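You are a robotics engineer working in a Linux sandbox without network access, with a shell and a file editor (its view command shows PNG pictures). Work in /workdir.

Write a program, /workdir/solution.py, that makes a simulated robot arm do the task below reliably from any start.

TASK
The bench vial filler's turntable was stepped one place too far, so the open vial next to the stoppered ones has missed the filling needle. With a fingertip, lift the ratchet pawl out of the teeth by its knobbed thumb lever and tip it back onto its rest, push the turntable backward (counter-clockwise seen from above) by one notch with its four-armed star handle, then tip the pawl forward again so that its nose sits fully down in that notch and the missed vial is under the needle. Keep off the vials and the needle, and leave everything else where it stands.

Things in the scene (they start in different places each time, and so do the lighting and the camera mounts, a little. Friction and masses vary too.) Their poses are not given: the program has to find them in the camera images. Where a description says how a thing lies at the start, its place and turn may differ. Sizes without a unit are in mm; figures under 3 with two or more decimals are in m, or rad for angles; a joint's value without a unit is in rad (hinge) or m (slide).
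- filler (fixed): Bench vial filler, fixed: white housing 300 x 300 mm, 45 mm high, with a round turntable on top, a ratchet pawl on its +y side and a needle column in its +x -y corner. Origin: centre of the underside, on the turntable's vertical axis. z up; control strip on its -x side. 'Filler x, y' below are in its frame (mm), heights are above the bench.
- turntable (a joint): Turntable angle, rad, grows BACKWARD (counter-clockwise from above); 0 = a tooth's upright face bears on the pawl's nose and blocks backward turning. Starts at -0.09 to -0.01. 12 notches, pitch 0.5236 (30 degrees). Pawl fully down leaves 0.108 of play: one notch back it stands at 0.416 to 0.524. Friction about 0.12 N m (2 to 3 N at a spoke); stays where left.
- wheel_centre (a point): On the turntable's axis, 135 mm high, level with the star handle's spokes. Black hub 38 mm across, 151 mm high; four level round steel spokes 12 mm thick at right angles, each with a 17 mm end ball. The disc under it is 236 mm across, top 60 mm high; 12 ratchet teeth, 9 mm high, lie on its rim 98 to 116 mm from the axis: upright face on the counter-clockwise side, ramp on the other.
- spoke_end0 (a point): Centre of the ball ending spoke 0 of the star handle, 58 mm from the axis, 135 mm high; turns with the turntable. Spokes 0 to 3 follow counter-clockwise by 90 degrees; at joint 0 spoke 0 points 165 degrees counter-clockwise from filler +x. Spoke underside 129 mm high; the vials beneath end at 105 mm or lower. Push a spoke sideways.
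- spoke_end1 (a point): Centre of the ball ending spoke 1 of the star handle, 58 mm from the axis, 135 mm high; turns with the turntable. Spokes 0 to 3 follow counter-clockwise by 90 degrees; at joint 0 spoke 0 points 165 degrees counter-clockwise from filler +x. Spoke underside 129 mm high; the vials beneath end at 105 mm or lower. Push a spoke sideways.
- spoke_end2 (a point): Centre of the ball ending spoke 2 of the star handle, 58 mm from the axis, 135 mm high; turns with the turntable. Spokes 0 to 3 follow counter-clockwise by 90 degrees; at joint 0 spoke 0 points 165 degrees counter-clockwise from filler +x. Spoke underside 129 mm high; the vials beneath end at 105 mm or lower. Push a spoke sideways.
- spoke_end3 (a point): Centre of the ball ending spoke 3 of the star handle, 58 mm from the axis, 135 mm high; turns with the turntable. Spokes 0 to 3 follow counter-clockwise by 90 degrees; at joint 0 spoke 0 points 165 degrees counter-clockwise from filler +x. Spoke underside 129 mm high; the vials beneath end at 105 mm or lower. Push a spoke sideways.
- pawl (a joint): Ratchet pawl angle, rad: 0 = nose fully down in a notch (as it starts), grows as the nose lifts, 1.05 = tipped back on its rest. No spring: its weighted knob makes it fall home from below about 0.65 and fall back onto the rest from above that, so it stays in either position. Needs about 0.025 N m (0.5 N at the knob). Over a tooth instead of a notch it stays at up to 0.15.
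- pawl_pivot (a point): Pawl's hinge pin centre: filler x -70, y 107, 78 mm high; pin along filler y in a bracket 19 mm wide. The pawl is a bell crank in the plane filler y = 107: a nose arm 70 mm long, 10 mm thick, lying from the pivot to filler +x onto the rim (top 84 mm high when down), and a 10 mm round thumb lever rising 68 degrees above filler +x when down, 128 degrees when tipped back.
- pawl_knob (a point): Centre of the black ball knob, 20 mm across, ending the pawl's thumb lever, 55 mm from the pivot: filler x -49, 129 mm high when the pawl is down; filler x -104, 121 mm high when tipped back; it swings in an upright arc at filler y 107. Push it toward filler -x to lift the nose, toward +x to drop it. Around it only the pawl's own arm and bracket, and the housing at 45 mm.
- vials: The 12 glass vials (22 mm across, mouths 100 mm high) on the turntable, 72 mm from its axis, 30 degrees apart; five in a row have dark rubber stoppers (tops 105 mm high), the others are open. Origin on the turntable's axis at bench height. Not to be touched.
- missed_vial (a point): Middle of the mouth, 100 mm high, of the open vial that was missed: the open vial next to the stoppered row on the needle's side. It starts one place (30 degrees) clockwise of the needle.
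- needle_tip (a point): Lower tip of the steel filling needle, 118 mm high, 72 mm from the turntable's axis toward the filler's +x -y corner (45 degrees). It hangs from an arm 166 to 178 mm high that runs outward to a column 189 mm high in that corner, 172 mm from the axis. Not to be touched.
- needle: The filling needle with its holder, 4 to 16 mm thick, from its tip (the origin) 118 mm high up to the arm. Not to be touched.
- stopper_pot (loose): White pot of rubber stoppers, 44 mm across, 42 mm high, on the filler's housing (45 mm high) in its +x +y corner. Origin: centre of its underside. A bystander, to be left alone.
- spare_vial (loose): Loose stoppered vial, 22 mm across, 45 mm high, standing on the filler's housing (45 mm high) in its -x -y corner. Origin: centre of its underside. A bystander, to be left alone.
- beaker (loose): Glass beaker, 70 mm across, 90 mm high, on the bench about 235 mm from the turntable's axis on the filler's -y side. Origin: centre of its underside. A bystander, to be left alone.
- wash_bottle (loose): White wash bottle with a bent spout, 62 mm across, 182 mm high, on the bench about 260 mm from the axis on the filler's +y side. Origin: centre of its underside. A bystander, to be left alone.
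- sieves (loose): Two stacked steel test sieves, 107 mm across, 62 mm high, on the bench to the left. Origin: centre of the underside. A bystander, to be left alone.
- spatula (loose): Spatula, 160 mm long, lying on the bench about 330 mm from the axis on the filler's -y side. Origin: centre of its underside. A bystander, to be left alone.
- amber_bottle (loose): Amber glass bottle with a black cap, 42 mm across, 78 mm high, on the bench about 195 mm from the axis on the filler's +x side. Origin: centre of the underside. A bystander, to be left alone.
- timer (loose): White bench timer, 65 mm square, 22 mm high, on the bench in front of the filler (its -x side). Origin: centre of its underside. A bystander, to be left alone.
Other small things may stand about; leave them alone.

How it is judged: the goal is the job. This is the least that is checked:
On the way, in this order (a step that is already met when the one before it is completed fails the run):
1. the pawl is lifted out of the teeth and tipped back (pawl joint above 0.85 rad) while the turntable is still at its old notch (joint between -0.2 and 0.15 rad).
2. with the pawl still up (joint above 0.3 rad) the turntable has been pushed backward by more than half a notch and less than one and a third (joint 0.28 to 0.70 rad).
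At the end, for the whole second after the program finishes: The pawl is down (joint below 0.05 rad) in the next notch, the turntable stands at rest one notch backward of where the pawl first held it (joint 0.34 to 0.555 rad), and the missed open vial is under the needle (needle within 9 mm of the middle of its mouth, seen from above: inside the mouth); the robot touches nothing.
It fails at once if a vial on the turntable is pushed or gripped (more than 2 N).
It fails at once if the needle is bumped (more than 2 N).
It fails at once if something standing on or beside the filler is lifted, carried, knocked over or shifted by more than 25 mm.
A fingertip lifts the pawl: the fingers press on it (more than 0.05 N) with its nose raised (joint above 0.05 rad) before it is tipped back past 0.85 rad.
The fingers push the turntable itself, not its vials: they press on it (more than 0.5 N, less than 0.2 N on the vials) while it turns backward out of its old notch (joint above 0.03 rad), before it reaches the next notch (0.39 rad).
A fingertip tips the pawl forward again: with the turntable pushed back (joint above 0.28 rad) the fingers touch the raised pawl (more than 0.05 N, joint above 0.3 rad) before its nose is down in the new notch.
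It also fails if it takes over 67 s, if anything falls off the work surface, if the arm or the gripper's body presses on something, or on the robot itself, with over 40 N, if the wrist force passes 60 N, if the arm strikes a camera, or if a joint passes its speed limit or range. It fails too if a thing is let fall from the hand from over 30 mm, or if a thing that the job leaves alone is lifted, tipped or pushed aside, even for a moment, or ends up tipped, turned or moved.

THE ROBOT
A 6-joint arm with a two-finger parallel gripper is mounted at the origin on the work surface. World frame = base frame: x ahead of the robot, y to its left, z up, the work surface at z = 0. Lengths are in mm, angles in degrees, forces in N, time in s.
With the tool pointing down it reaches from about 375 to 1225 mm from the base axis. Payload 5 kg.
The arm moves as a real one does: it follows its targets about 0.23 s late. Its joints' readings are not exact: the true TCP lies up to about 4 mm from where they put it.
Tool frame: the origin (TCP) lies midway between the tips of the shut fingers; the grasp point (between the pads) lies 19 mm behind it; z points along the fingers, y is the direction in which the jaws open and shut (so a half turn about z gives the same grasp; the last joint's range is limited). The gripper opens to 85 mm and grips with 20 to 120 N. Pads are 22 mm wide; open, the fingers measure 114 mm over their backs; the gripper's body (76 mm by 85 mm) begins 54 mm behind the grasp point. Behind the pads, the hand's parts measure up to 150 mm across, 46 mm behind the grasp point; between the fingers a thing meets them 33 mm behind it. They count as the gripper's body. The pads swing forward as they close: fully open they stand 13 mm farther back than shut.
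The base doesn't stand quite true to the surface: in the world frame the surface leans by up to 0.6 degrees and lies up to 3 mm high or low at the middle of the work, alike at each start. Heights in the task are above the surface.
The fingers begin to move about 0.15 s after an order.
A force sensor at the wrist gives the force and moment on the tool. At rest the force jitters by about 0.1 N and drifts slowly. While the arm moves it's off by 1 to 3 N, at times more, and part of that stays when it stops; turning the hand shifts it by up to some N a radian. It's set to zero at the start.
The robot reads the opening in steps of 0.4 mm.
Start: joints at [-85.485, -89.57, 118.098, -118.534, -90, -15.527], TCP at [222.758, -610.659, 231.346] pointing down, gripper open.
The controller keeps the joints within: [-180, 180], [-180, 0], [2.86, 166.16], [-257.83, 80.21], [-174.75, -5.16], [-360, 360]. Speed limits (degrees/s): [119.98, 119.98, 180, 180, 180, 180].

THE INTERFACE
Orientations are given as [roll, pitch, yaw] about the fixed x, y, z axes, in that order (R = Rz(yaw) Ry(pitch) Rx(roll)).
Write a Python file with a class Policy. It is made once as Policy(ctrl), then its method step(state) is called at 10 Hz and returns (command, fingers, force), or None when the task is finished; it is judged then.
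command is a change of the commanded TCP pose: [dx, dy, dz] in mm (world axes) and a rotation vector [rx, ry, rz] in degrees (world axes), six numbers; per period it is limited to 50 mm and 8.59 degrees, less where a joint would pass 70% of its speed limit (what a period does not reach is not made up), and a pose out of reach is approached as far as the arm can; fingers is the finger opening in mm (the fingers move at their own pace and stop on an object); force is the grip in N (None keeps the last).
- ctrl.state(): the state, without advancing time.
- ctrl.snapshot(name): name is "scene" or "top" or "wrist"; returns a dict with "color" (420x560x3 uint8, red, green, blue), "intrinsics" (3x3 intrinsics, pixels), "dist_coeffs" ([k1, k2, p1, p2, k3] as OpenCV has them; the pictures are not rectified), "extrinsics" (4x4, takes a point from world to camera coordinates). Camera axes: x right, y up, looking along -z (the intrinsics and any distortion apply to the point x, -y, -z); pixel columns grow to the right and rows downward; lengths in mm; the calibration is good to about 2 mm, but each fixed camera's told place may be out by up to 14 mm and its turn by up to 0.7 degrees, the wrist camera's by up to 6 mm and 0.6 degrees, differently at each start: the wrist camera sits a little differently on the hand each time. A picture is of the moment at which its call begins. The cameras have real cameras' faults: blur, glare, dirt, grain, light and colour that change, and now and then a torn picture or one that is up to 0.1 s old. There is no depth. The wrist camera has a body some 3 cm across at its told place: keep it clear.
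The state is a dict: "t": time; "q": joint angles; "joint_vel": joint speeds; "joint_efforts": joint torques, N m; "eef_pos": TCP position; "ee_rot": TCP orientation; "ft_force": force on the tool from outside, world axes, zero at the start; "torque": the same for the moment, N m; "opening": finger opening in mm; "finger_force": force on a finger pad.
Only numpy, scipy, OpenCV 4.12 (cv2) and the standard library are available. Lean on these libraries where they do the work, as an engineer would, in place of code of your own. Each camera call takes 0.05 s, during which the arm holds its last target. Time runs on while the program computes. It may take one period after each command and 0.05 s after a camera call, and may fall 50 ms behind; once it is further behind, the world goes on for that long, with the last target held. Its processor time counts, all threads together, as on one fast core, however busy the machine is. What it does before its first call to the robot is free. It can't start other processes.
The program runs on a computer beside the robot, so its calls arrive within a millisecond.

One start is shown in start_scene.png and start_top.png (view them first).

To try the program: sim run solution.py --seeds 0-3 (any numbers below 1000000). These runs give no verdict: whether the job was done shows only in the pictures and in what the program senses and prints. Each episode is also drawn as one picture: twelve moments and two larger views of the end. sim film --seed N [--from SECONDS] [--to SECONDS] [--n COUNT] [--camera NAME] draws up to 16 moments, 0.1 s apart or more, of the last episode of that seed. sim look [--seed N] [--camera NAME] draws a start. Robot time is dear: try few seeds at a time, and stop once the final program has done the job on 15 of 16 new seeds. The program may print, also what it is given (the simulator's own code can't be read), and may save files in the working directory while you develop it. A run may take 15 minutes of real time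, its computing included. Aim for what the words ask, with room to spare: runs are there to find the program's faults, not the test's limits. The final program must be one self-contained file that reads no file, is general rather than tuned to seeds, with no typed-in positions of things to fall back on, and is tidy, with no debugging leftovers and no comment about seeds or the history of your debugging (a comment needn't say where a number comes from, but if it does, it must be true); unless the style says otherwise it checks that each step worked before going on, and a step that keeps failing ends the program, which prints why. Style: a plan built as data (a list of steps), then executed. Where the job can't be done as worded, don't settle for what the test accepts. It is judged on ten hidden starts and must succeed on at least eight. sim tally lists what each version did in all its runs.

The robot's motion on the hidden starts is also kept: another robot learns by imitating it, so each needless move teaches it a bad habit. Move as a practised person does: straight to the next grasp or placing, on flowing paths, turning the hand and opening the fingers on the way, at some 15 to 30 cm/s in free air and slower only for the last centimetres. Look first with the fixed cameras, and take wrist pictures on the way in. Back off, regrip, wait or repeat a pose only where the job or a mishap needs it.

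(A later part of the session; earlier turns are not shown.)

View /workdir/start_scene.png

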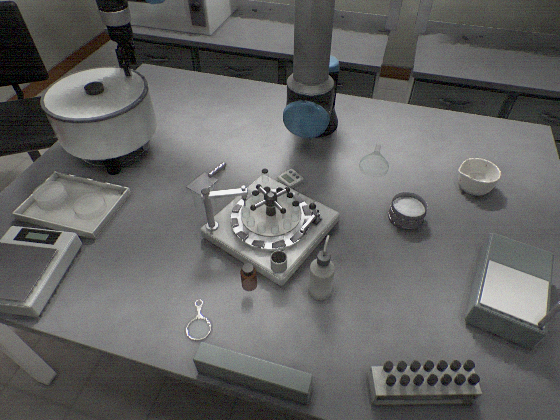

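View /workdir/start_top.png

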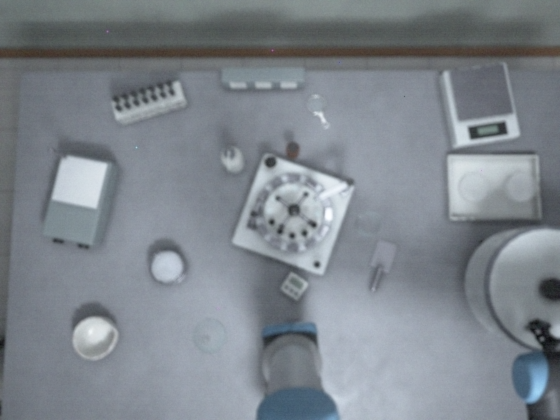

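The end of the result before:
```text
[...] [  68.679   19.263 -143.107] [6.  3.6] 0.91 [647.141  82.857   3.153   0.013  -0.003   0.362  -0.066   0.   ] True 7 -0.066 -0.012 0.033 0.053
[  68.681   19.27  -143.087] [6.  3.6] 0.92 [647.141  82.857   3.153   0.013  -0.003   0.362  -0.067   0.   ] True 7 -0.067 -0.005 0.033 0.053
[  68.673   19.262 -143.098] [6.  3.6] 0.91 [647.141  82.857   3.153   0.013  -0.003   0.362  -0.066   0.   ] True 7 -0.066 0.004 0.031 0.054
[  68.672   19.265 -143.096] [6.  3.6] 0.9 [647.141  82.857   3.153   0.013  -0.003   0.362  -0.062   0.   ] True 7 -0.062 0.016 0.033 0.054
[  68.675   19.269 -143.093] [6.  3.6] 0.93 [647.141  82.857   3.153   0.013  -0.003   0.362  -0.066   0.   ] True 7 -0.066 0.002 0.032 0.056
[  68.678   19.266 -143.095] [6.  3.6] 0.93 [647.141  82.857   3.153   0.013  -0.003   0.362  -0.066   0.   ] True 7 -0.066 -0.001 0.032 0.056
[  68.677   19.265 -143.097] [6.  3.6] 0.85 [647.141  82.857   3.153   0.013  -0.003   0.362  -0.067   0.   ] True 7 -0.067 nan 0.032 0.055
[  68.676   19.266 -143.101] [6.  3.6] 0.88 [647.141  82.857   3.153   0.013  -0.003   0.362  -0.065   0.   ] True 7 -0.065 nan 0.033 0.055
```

```bash
cd /workdir; cat > devtail.py <<'E'

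import pickle, time
_P = Policy
class _C:
    def __init__(s, c): s.c = c; s.shots = []
    def state(s): return s.c.state()
    def snapshot(s, n):
        st = s.c.state(); r = s.c.snapshot(n); s.shots.append((n, st, r)); return r
class Policy(_P):
    def __init__(s, ctrl):
        super().__init__(_C(ctrl)); s.log = []
    def step(s, st):
        n = len(s.ctrl.shots)
        r = super().step(st)
        if s.seen is not None:
            s.log.append(dict(st=st, pt=s.point.copy(), loc=to_filler(s.frame, np.array(st['eef_pos'])), pic=len(s.ctrl.shots) - n, turn=s.seen.turn, pawl=s.seen.pawl, scene=s.seen.scene.copy(), nf=len(s.seen.fixes), cmd=None if r is None else r[0]))
        if r is None:
            pickle.dump(dict(log=s.log, shots=s.ctrl.shots, offs=s.seen.offsets, fixes=s.seen.fixes), open(f'/workdir/d/r_{time.time():.3f}.pkl', 'wb'))
            print('offset', np.round(np.median(s.seen.offsets, 0), 1), 'scene', np.round(s.seen.scene, 3), 'fixes', len(s.seen.fixes))
        return r
E
cat > show.py <<'E'
import pickle,glob,sys,numpy as np,cv2
np.set_printoptions(precision=1,suppress=True,linewidth=200)
d=pickle.load(open(sorted(glob.glob('d/r_*'))[int(sys.argv[1])],'rb'))
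for l in d['log']:
    st=l['st'];print(f"{st['t']:.2f}",'P'*l['pic'] or '-',l['pt'],l['loc'],'F',st['ft_force'],f"{l['turn']:.3f} {l['pawl']:.3f}",l['nf'],np.linalg.norm(l['cmd'][:3]).round(1) if l['cmd'] is not None else '')
ims=[cv2.putText(s[2]['color'].copy(),f"{s[1]['t']:.2f}",(5,20),0,.7,(255,0,0),2) for s in d['shots'][4:]]
idx=np.unique(np.linspace(0,len(ims)-1,12).round().astype(int));ims=[ims[i] for i in idx]
ims+=[ims[0]*0]*(12-len(ims))
cv2.imwrite('d/m.png',cv2.resize(np.vstack([np.hstack(ims[k:k+4]) for k in (0,4,8)]),None,fx=.85,fy=.85,interpolation=cv2.INTER_AREA)[...,::-1])
E
cat solution.py devtail.py > dev.py; sim run dev.py --seeds 0; python3 show.py -1
```

View /workdir/d/m.png

```text
seed 0: ran (18.1 s)
  peaks (forces smoothed over 0.04 s; joint_speed as a share of its limit): {'wrist_N': 38.91, 'joint_speed': 0.32}
  printed:
    The hand was blocked while trying to tip the pawl back.
    The hand was blocked while trying to tip the pawl back.
    The hand was blocked while trying to tip the pawl back.
    Stopped: could not tip the pawl back in 3 attempts; the pawl was not seen on its rest.
    offset [ 7.2 -2.4  0. ] scene [ 5.90579e+02 -2.59620e+01  3.22600e+00  1.00000e-02 -2.00000e-03
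     -4.61000e-01 -2.50000e-02  0.00000e+00] fixes 8
seed 0 drawn, picture: /workdir/pics/film_6_0.png
1 run
0.00 P [ -65.7 -689.3  233. ] [ -65.8 -690.8  231.3] F [0. 0. 0.] nan nan 0 2.3
0.15 - [ -65.4 -684.8  238. ] [ -65.8 -690.8  231.4] F [-0.   0.  -0.1] nan nan 0 6.7
0.25 - [ -64.9 -677.   246.1] [ -65.8 -690.1  232. ] F [-0.2 -0.3 -0.4] nan nan 0 11.3
0.35 - [ -64.1 -665.5  256.9] [ -65.6 -687.9  234.4] F [-0.3  0.2 -0.2] nan nan 0 15.7
0.45 - [ -63.  -649.8  269.5] [ -65.3 -683.3  239.3] F [-0.1 -0.4 -0.2] nan nan 0 20.2
0.55 - [ -61.6 -628.8  282.6] [ -64.7 -675.6  246.9] F [-0.5 -0.3 -1.2] nan nan 0 24.7
0.65 - [ -59.8 -602.2  293.8] [ -63.8 -664.3  257. ] F [-0.7  0.1 -0.2] nan nan 0 29.0
0.75 - [ -57.8 -572.9  299.5] [ -62.5 -648.7  268.6] F [-1.6 -1.3  0.4] nan nan 0 29.9
0.85 P [ -54.8 -528.   300. ] [ -60.9 -628.2  280.4] F [-0.2 -1.5  0.4] nan nan 0 45.0
1.00 P [ -51.8 -483.1  300. ] [ -58.3 -593.2  293.2] F [-0.5 -0.8 -0. ] nan nan 0 45.0
1.15 P [ -48.8 -438.2  300. ] [ -55.3 -553.3  298.3] F [-0.1 -0.7  0.2] nan nan 0 45.0
1.30 - [ -46.7 -408.2  300. ] [ -52.2 -509.8  299.8] F [-1.3 -0.8 -0.2] nan nan 0 30.0
1.40 - [ -44.7 -378.3  300. ] [ -49.9 -478.6  300.1] F [ 0.1  1.  -0.5] nan nan 0 30.0
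1.50 - [ -42.7 -348.4  300. ] [ -47.5 -445.7  300.2] F [ 0.6  0.9 -0.1] nan nan 0 30.0
1.60 - [ -40.7 -318.5  300. ] [ -45.4 -414.2  300.2] F [0.3 0.8 0.2] nan nan 0 30.0
1.70 - [ -38.7 -288.5  300. ] [ -43.4 -383.5  300.2] F [ 0.3 -0.  -0.2] nan nan 0 30.0
1.80 - [ -36.7 -258.7  300. ] [ -41.4 -353.3  300.1] F [-0.3  0.3 -0.3] nan nan 0 29.9
1.90 - [ -34.7 -229.2  300. ] [ -39.4 -323.3  300.1] F [ 0.7 -0.4 -0.1] nan nan 0 29.7
2.00 - [ -32.7 -199.9  300. ] [ -37.4 -293.5  300.1] F [ 0.4 -0.4  0.2] nan nan 0 29.3
2.10 - [ -30.8 -171.2  300. ] [ -35.4 -263.8  300.1] F [ 0.2 -0.2  0.7] nan nan 0 28.8
2.20 - [ -28.9 -143.2  300. ] [ -33.4 -234.3  300. ] F [-0.5 -0.6  0. ] nan nan 0 28.0
2.30 - [ -27.1 -116.3  300. ] [ -31.5 -205.2  300.1] F [0.4 0.6 0.6] nan nan 0 27.0
2.40 - [-25.3 -90.7 300. ] [ -29.6 -176.7  300.1] F [ 0.5 -0.3 -0.6] nan nan 0 25.6
2.50 - [-23.7 -67.  299.6] [ -27.8 -148.8  300.1] F [ 0.1 -0.3 -0.3] nan nan 0 23.8
2.60 - [-22.3 -45.1 298.1] [ -26.1 -122.   300.1] F [ 0.2 -0.8 -0.1] nan nan 0 22.0
2.70 - [-20.9 -24.8 295.9] [-24.5 -96.5 300. ] F [ 0.6  0.4 -0.6] nan nan 0 20.4
2.80 - [-19.6  -5.9 293.1] [-23.  -72.7 299.3] F [ 1.3 -0.2 -0.7] nan nan 0 19.1
2.90 P [-17.9  20.2 287.9] [-21.  -49.  296.3] F [ 1.  -0.7  0.4] nan nan 1 24.9
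3.05 P [-16.2  44.1 281.9] [-18.8 -19.4 292.4] F [ 0.4 -1.1  0.6] nan nan 2 23.5
3.20 P [-14.8  65.4 273.2] [-17.1   6.4 288.4] F [ 0.1 -1.   0. ] nan nan 3 22.1
3.35 P [-13.6  82.7 260.2] [-15.6  30.4 283.7] F [ 0.2 -1.3  0.4] nan nan 4 21.2
3.50 P [-12.8  95.1 243.7] [-14.2  52.5 277.1] F [ 0.8 -0.1 -0. ] nan nan 5 20.5
3.65 P [-12.3 102.6 225.2] [-13.   71.6 267. ] F [ 0.2 -0.3  0.1] nan nan 6 19.9
3.80 P [-12.1 106.2 205.9] [-12.1  86.6 253. ] F [ 0.8 -0.4  0.7] nan nan 7 19.7
3.95 P [-12. 107. 190.] [-11.4  97.1 236. ] F [0.6 0.2 0.1] nan nan 8 15.9
4.10 - [-12. 107. 177.] [-11.2 103.3 217.6] F [ 0.8 -0.5  0.1] nan nan 8 13.0
4.20 - [-12.  107.  164.3] [-11.1 105.4 205.3] F [ 1.1 -0.6  0.7] nan nan 8 12.8
4.30 - [-12.  107.  151.9] [-11.3 106.4 192.2] F [ 0.8 -0.5  0.3] nan nan 8 12.3
4.40 - [-12.  107.  140.5] [-11.4 106.9 179.2] F [ 0.  -0.   0.1] nan nan 8 11.4
4.50 - [-12.4 107.  130.7] [-11.5 107.  166.5] F [ 0.7 -0.3 -0.3] nan nan 8 9.8
4.60 - [-15.8 107.  123.7] [-11.6 107.1 154.4] F [ 0.9 -0.1 -0.1] nan nan 8 7.7
4.70 - [-21.9 107.  122. ] [-12.  107.  143.3] F [ 0.6 -0.8  0. ] nan nan 8 6.4
4.80 - [-28. 107. 122.] [-13.5 107.  133.9] F [ 0.7 -0.7 -0.8] nan nan 8 6.0
4.90 - [-33.8 107.  122. ] [-17.  107.  127.6] F [ 1.  -0.6 -0.3] nan nan 8 5.8
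5.00 - [-39.5 107.  122. ] [-21.8 107.  124.4] F [ 0.9 -0.6 -0.2] nan nan 8 5.7
5.10 - [-45.1 107.  122. ] [-27.3 107.  123. ] F [ 0.3 -0.3 -0.6] nan nan 8 5.6
5.20 - [-45.1 107.  124.3] [-31.7 107.2 123.4] F [ 6.6 -7.6 15.4] nan nan 8 2.3
5.30 - [-45.1 107.  131. ] [-35.7 107.3 124.6] F [  8.7 -12.3  27.9] nan nan 8 6.7
5.40 - [-45.1 107.  142. ] [-38.9 107.4 125.9] F [  6.1 -11.2  26.3] nan nan 8 11.0
5.50 - [-45.1 107.  154.1] [-42.8 107.1 127.3] F [ 0.1 -0.3 -1.1] nan nan 8 12.1
5.60 - [-45.1 107.  166.4] [-44.6 107.  132.8] F [ 0.3 -0.3 -0.5] nan nan 8 12.3
5.70 - [-45.1 107.  179.1] [-44.9 107.  142.1] F [ 0.5 -0.5 -0.1] nan nan 8 12.6
5.80 - [-45.1 107.  192.3] [-44.9 107.  153.1] F [ 0.8 -0.4 -0.1] nan nan 8 13.2
5.90 - [-43.7 103.  205.7] [-44.9 107.  164.9] F [ 0.6 -1.1  0.3] nan nan 8 14.1
6.00 - [-40.2  93.3 217.1] [-44.8 106.9 177.4] F [1.3 0.4 0.2] nan nan 8 15.4
6.10 - [-36.2  82.1 227. ] [-44.2 105.4 190.3] F [0.9 0.7 0.3] nan nan 8 15.5
6.20 - [-32.9  73.1 234.1] [-42.4 100.5 202.8] F [0.6 0.1 0.3] nan nan 8 11.9
6.30 - [-30.8  67.3 238.3] [-39.6  92.7 214.2] F [-0.  -0.7  0.3] nan nan 8 7.4
6.40 - [-30.   65.1 239.9] [-36.4  83.9 223.8] F [ 0.4 -0.5 -0.1] nan nan 8 2.8
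6.50 - [-30.  65. 240.] [-33.6  76.1 231. ] F [-0.1 -0.8  0.1] nan nan 8 0.2
6.60 P [-30.  65. 240.] [-31.7  70.6 235.6] F [ 0.4 -0.9  0.2] -0.024 0.002 8 0.0
6.75 P [-30.  65. 240.] [-30.4  66.6 238.8] F [ 0.6 -0.4  0.2] -0.025 -0.002 8 0.0
6.90 P [-30.  65. 240.] [-30.1  65.4 239.7] F [ 0.3 -0.3  0.2] -0.025 -0.001 8 0.0
7.05 P [-30.  65. 240.] [-30.   65.1 239.9] F [ 0.5 -0.3 -0. ] -0.025 -0.001 8 0.0
7.20 P [-30.  65. 240.] [-30.  65. 240.] F [ 0.5 -0.1 -0.2] -0.025 -0.003 8 0.0
7.35 P [-30.  65. 240.] [-30.  65. 240.] F [0.6 0.  0. ] -0.025 -0.002 8 0.0
7.50 P [-30.  65. 240.] [-30.  65. 240.] F [ 0.5 -0.3 -0.1] -0.024 -0.003 8 0.0
7.65 P [-30.  65. 240.] [-30.  65. 240.] F [ 0.5 -0.2 -0.1] -0.025 -0.001 8 0.0
7.80 - [-29.3  66.7 238.8] [-30.  65. 240.] F [ 0.6 -0.1 -0.1] nan nan 8 2.3
7.90 - [-27.1  71.8 234.9] [-30.   65.1 240. ] F [ 0.4 -0.1 -0. ] nan nan 8 6.7
8.00 - [-23.5  80.1 228.1] [-29.6  65.8 239.5] F [ 0.1 -0.5  0.2] nan nan 8 11.2
8.10 - [-19.1  90.4 217.9] [-28.5  68.3 237.7] F [ 0.3 -0.4  0.6] nan nan 8 15.1
8.20 - [-15.3  99.3 206.1] [-26.3  73.2 233.7] F [-0.2 -0.5  0.6] nan nan 8 15.3
8.30 - [-12.8 105.2 193. ] [-23.   80.6 227.1] F [ 0.8 -0.7  0.5] nan nan 8 14.6
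8.40 - [-12.  107.  179.7] [-19.3  89.  218. ] F [ 0.6 -0.5  0.9] nan nan 8 13.4
8.50 - [-12.  107.  167.5] [-16.1  96.6 206.9] F [0.9 0.  0.3] nan nan 8 12.2
8.60 - [-12.  107.  156.5] [-13.8 101.9 194.6] F [ 1.1 -0.5 -0.2] nan nan 8 11.0
8.70 - [-12.  107.  146.8] [-12.7 104.8 182. ] F [ 0.7 -0.7  0.2] nan nan 8 9.8
8.80 - [-12.  107.  138.1] [-12.2 106.1 170.1] F [ 1.  -0.1 -0.3] nan nan 8 8.7
8.90 - [-12.6 107.  130.5] [-12.  106.6 159.1] F [ 0.6 -0.7 -0.3] nan nan 8 7.6
9.00 - [-15.2 107.  124.5] [-11.9 106.9 149.2] F [ 0.5 -0.8  0.3] nan nan 8 6.6
9.10 - [-20.4 107.  122. ] [-12.2 107.  140.3] F [ 0.4 -0.5 -0.2] nan nan 8 5.8
9.20 - [-26.1 107.  122. ] [-13.4 107.  132.8] F [ 0.9 -0.9 -0.4] nan nan 8 5.7
9.30 - [-31.8 107.  122. ] [-16.3 107.  127.3] F [ 0.8 -0.6 -0.5] nan nan 8 5.6
9.40 - [-37.4 107.  122. ] [-20.7 107.  124.3] F [ 0.4 -0.5  0.1] nan nan 8 5.6
9.50 - [-42.9 107.  122. ] [-25.7 107.  123. ] F [ 0.5 -0.4 -0.1] nan nan 8 5.6
9.60 - [-48.5 107.  122. ] [-30.5 107.1 122.8] F [ 6.  -5.2 11.7] nan nan 8 5.5
9.70 - [-48.5 107.  124.3] [-34.3 107.3 124. ] F [  8.3 -10.8  24. ] nan nan 8 2.3
9.80 - [-48.5 107.  131. ] [-38.4 107.4 125.2] F [  8.5 -14.6  35.6] nan nan 8 6.7
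9.90 - [-48.5 107.  142. ] [-43.  107.4 125.4] F [-0.5  0.2 -0.7] nan nan 8 11.0
10.00 - [-48.5 107.  154.1] [-47.1 107.  126.4] F [ 0.4 -0.1 -1.1] nan nan 8 12.1
10.10 - [-48.5 107.  166.4] [-48.  107.  132.8] F [ 0.9 -0.3 -0.5] nan nan 8 12.3
10.20 - [-48.5 107.  179.1] [-48.2 107.  142.1] F [ 0.3  0.  -0.7] nan nan 8 12.6
10.30 - [-48.5 107.  192.3] [-48.2 107.  153. ] F [ 0.7 -0.6  0.1] nan nan 8 13.2
10.40 - [-46.7 103.  205.7] [-48.2 107.  164.9] F [ 0.3  0.  -0. ] nan nan 8 14.1
10.50 - [-42.5  93.4 216.9] [-48.1 106.9 177.4] F [ 0.7 -0.3  0.4] nan nan 8 15.3
10.60 - [-37.7  82.4 226.7] [-47.4 105.4 190.3] F [ 1.  -0.   0.2] nan nan 8 15.5
10.70 - [-33.7  73.4 233.9] [-45.2 100.6 202.7] F [ 1.3 -0.1  0.8] nan nan 8 12.2
10.80 - [-31.1  67.5 238.2] [-41.8  92.9 214. ] F [-0.  -0.9  0.3] nan nan 8 7.7
10.90 - [-30.1  65.2 239.9] [-37.9  84.1 223.6] F [ 1.1 -0.8  0.2] nan nan 8 3.1
11.00 - [-30.  65. 240.] [-34.6  76.3 230.8] F [ 0.8 -0.8 -0. ] nan nan 8 0.2
11.10 P [-30.  65. 240.] [-32.2  70.7 235.5] F [ 0.5 -1.2  0.1] -0.024 0.001 8 0.0
11.25 P [-30.  65. 240.] [-30.6  66.7 238.7] F [ 0.5 -0.4  0. ] -0.025 -0.000 8 0.0
11.40 P [-30.  65. 240.] [-30.1  65.5 239.7] F [ 0.4 -0.4  0. ] -0.025 -0.001 8 0.0
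11.55 P [-30.  65. 240.] [-30.   65.1 239.9] F [ 0.6 -0.1 -0.1] -0.025 -0.001 8 0.0
11.70 P [-30.  65. 240.] [-30.  65. 240.] F [ 0.5 -0.2 -0.3] -0.025 -0.001 8 0.0
11.85 P [-30.  65. 240.] [-30.  65. 240.] F [ 0.5 -0.2 -0.1] -0.025 0.000 8 0.0
12.00 P [-30.  65. 240.] [-30.  65. 240.] F [ 0.6 -0.2 -0.1] -0.025 -0.002 8 0.0
12.15 P [-30.  65. 240.] [-30.  65. 240.] F [ 0.6 -0.2 -0.1] -0.025 -0.001 8 0.0
12.30 - [-29.3  66.7 238.8] [-30.  65. 240.] F [ 0.5 -0.1 -0.2] nan nan 8 2.3
12.40 - [-27.1  71.8 234.9] [-30.   65.1 240. ] F [ 0.3 -0.2 -0.1] nan nan 8 6.7
12.50 - [-23.5  80.1 228.1] [-29.6  65.8 239.5] F [ 0.4 -0.3  0.2] nan nan 8 11.2
12.60 - [-19.1  90.4 217.9] [-28.5  68.3 237.7] F [ 0.4 -0.3  0.6] nan nan 8 15.1
12.70 - [-15.3  99.3 206.1] [-26.3  73.2 233.7] F [ 0.1 -1.1  0.5] nan nan 8 15.3
12.80 - [-12.8 105.2 193. ] [-23.   80.6 227.1] F [ 0.1 -0.3  0.5] nan nan 8 14.6
12.90 - [-12.  107.  179.7] [-19.4  89.  218. ] F [ 0.5 -0.2  0.1] nan nan 8 13.4
13.00 - [-12.  107.  167.5] [-16.1  96.6 206.9] F [ 1.  -0.6  0.4] nan nan 8 12.2
13.10 - [-12.  107.  156.5] [-13.8 101.9 194.6] F [ 1.1  0.4 -0.2] nan nan 8 11.0
13.20 - [-12.  107.  146.8] [-12.7 104.8 182. ] F [ 0.6 -0.2  0.4] nan nan 8 9.8
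13.30 - [-12.  107.  138.1] [-12.2 106.1 170.1] F [ 1.2 -0.4 -0.5] nan nan 8 8.7
13.40 - [-12.6 107.  130.5] [-12.  106.6 159.1] F [ 0.8 -0.2 -0.1] nan nan 8 7.6
13.50 - [-15.2 107.  124.5] [-11.9 106.9 149.2] F [ 0.4 -0.1 -0.2] nan nan 8 6.6
13.60 - [-20.4 107.  122. ] [-12.2 107.  140.3] F [ 0.7 -0.3 -0.5] nan nan 8 5.8
13.70 - [-26.1 107.  122. ] [-13.4 107.  132.8] F [ 0.9 -0.5 -0.4] nan nan 8 5.7
13.80 - [-31.8 107.  122. ] [-16.3 107.  127.3] F [ 0.5 -0.9  0.1] nan nan 8 5.6
13.90 - [-37.4 107.  122. ] [-20.6 107.  124.3] F [ 0.4 -0.6 -0. ] nan nan 8 5.6
14.00 - [-42.9 107.  122. ] [-25.7 107.  123. ] F [ 0.6 -0.1  0.4] nan nan 8 5.6
14.10 - [-48.5 107.  122. ] [-30.5 107.1 122.8] F [ 5.4 -4.6 11.7] nan nan 8 5.5
14.20 - [-48.5 107.  124.3] [-34.3 107.3 124. ] F [  8.2 -10.6  24.1] nan nan 8 2.3
14.30 - [-48.5 107.  131. ] [-38.4 107.4 125.2] F [  8.6 -14.5  35.6] nan nan 8 6.7
14.40 - [-48.5 107.  142. ] [-43.  107.4 125.4] F [ 0.3 -0.7 -0.7] nan nan 8 11.0
14.50 - [-48.5 107.  154.1] [-47.1 107.  126.4] F [ 0.6  0.  -0.6] nan nan 8 12.1
14.60 - [-48.5 107.  166.4] [-48.  107.  132.8] F [ 0.5 -0.1 -0.5] nan nan 8 12.3
14.70 - [-48.5 107.  179.1] [-48.2 107.  142.1] F [ 0.6 -0.3 -0.6] nan nan 8 12.6
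14.80 - [-48.5 107.  192.3] [-48.2 107.  153. ] F [ 0.5 -0.4  0.1] nan nan 8 13.2
14.90 - [-46.7 103.  205.7] [-48.2 107.  164.9] F [ 0.1 -0.6 -0.5] nan nan 8 14.1
15.00 - [-42.5  93.4 216.9] [-48.1 106.9 177.4] F [ 0.3 -0.4 -0.5] nan nan 8 15.3
15.10 - [-37.7  82.4 226.7] [-47.4 105.4 190.3] F [0.4 0.9 0.4] nan nan 8 15.5
15.20 - [-33.7  73.4 233.9] [-45.2 100.6 202.7] F [0.7 0.  0. ] nan nan 8 12.2
15.30 - [-31.1  67.5 238.2] [-41.8  92.9 214. ] F [ 0.3 -0.1 -0. ] nan nan 8 7.7
15.40 - [-30.1  65.2 239.9] [-38.   84.1 223.5] F [ 0.6 -0.6  0.7] nan nan 8 3.1
15.50 - [-30.  65. 240.] [-34.6  76.3 230.8] F [ 0.7 -0.9  0.7] nan nan 8 0.2
15.60 P [-30.  65. 240.] [-32.2  70.7 235.5] F [ 0.9 -1.1  0.4] -0.024 0.000 8 0.0
15.75 P [-30.  65. 240.] [-30.6  66.7 238.7] F [ 0.9 -0.5 -0. ] -0.025 -0.001 8 0.0
15.90 P [-30.  65. 240.] [-30.1  65.5 239.7] F [ 0.6 -0.2 -0.1] -0.025 -0.001 8 0.0
16.05 P [-30.  65. 240.] [-30.   65.1 239.9] F [ 0.5 -0.2 -0.1] -0.025 -0.002 8 0.0
16.20 P [-30.  65. 240.] [-30.  65. 240.] F [ 0.6 -0.2 -0.2] -0.025 -0.002 8 0.0
16.35 P [-30.  65. 240.] [-30.  65. 240.] F [ 0.5 -0.1 -0. ] -0.024 -0.002 8 0.0
16.50 P [-30.  65. 240.] [-30.  65. 240.] F [ 0.5 -0.1 -0.2] -0.025 -0.001 8 0.0
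16.65 P [-30.  65. 240.] [-30.  65. 240.] F [ 0.5 -0.1 -0. ] -0.025 -0.001 8 0.0
16.80 - [-30.  65. 240.] [-30.  65. 240.] F [ 0.6 -0.1  0.1] -0.025 -0.001 8
```

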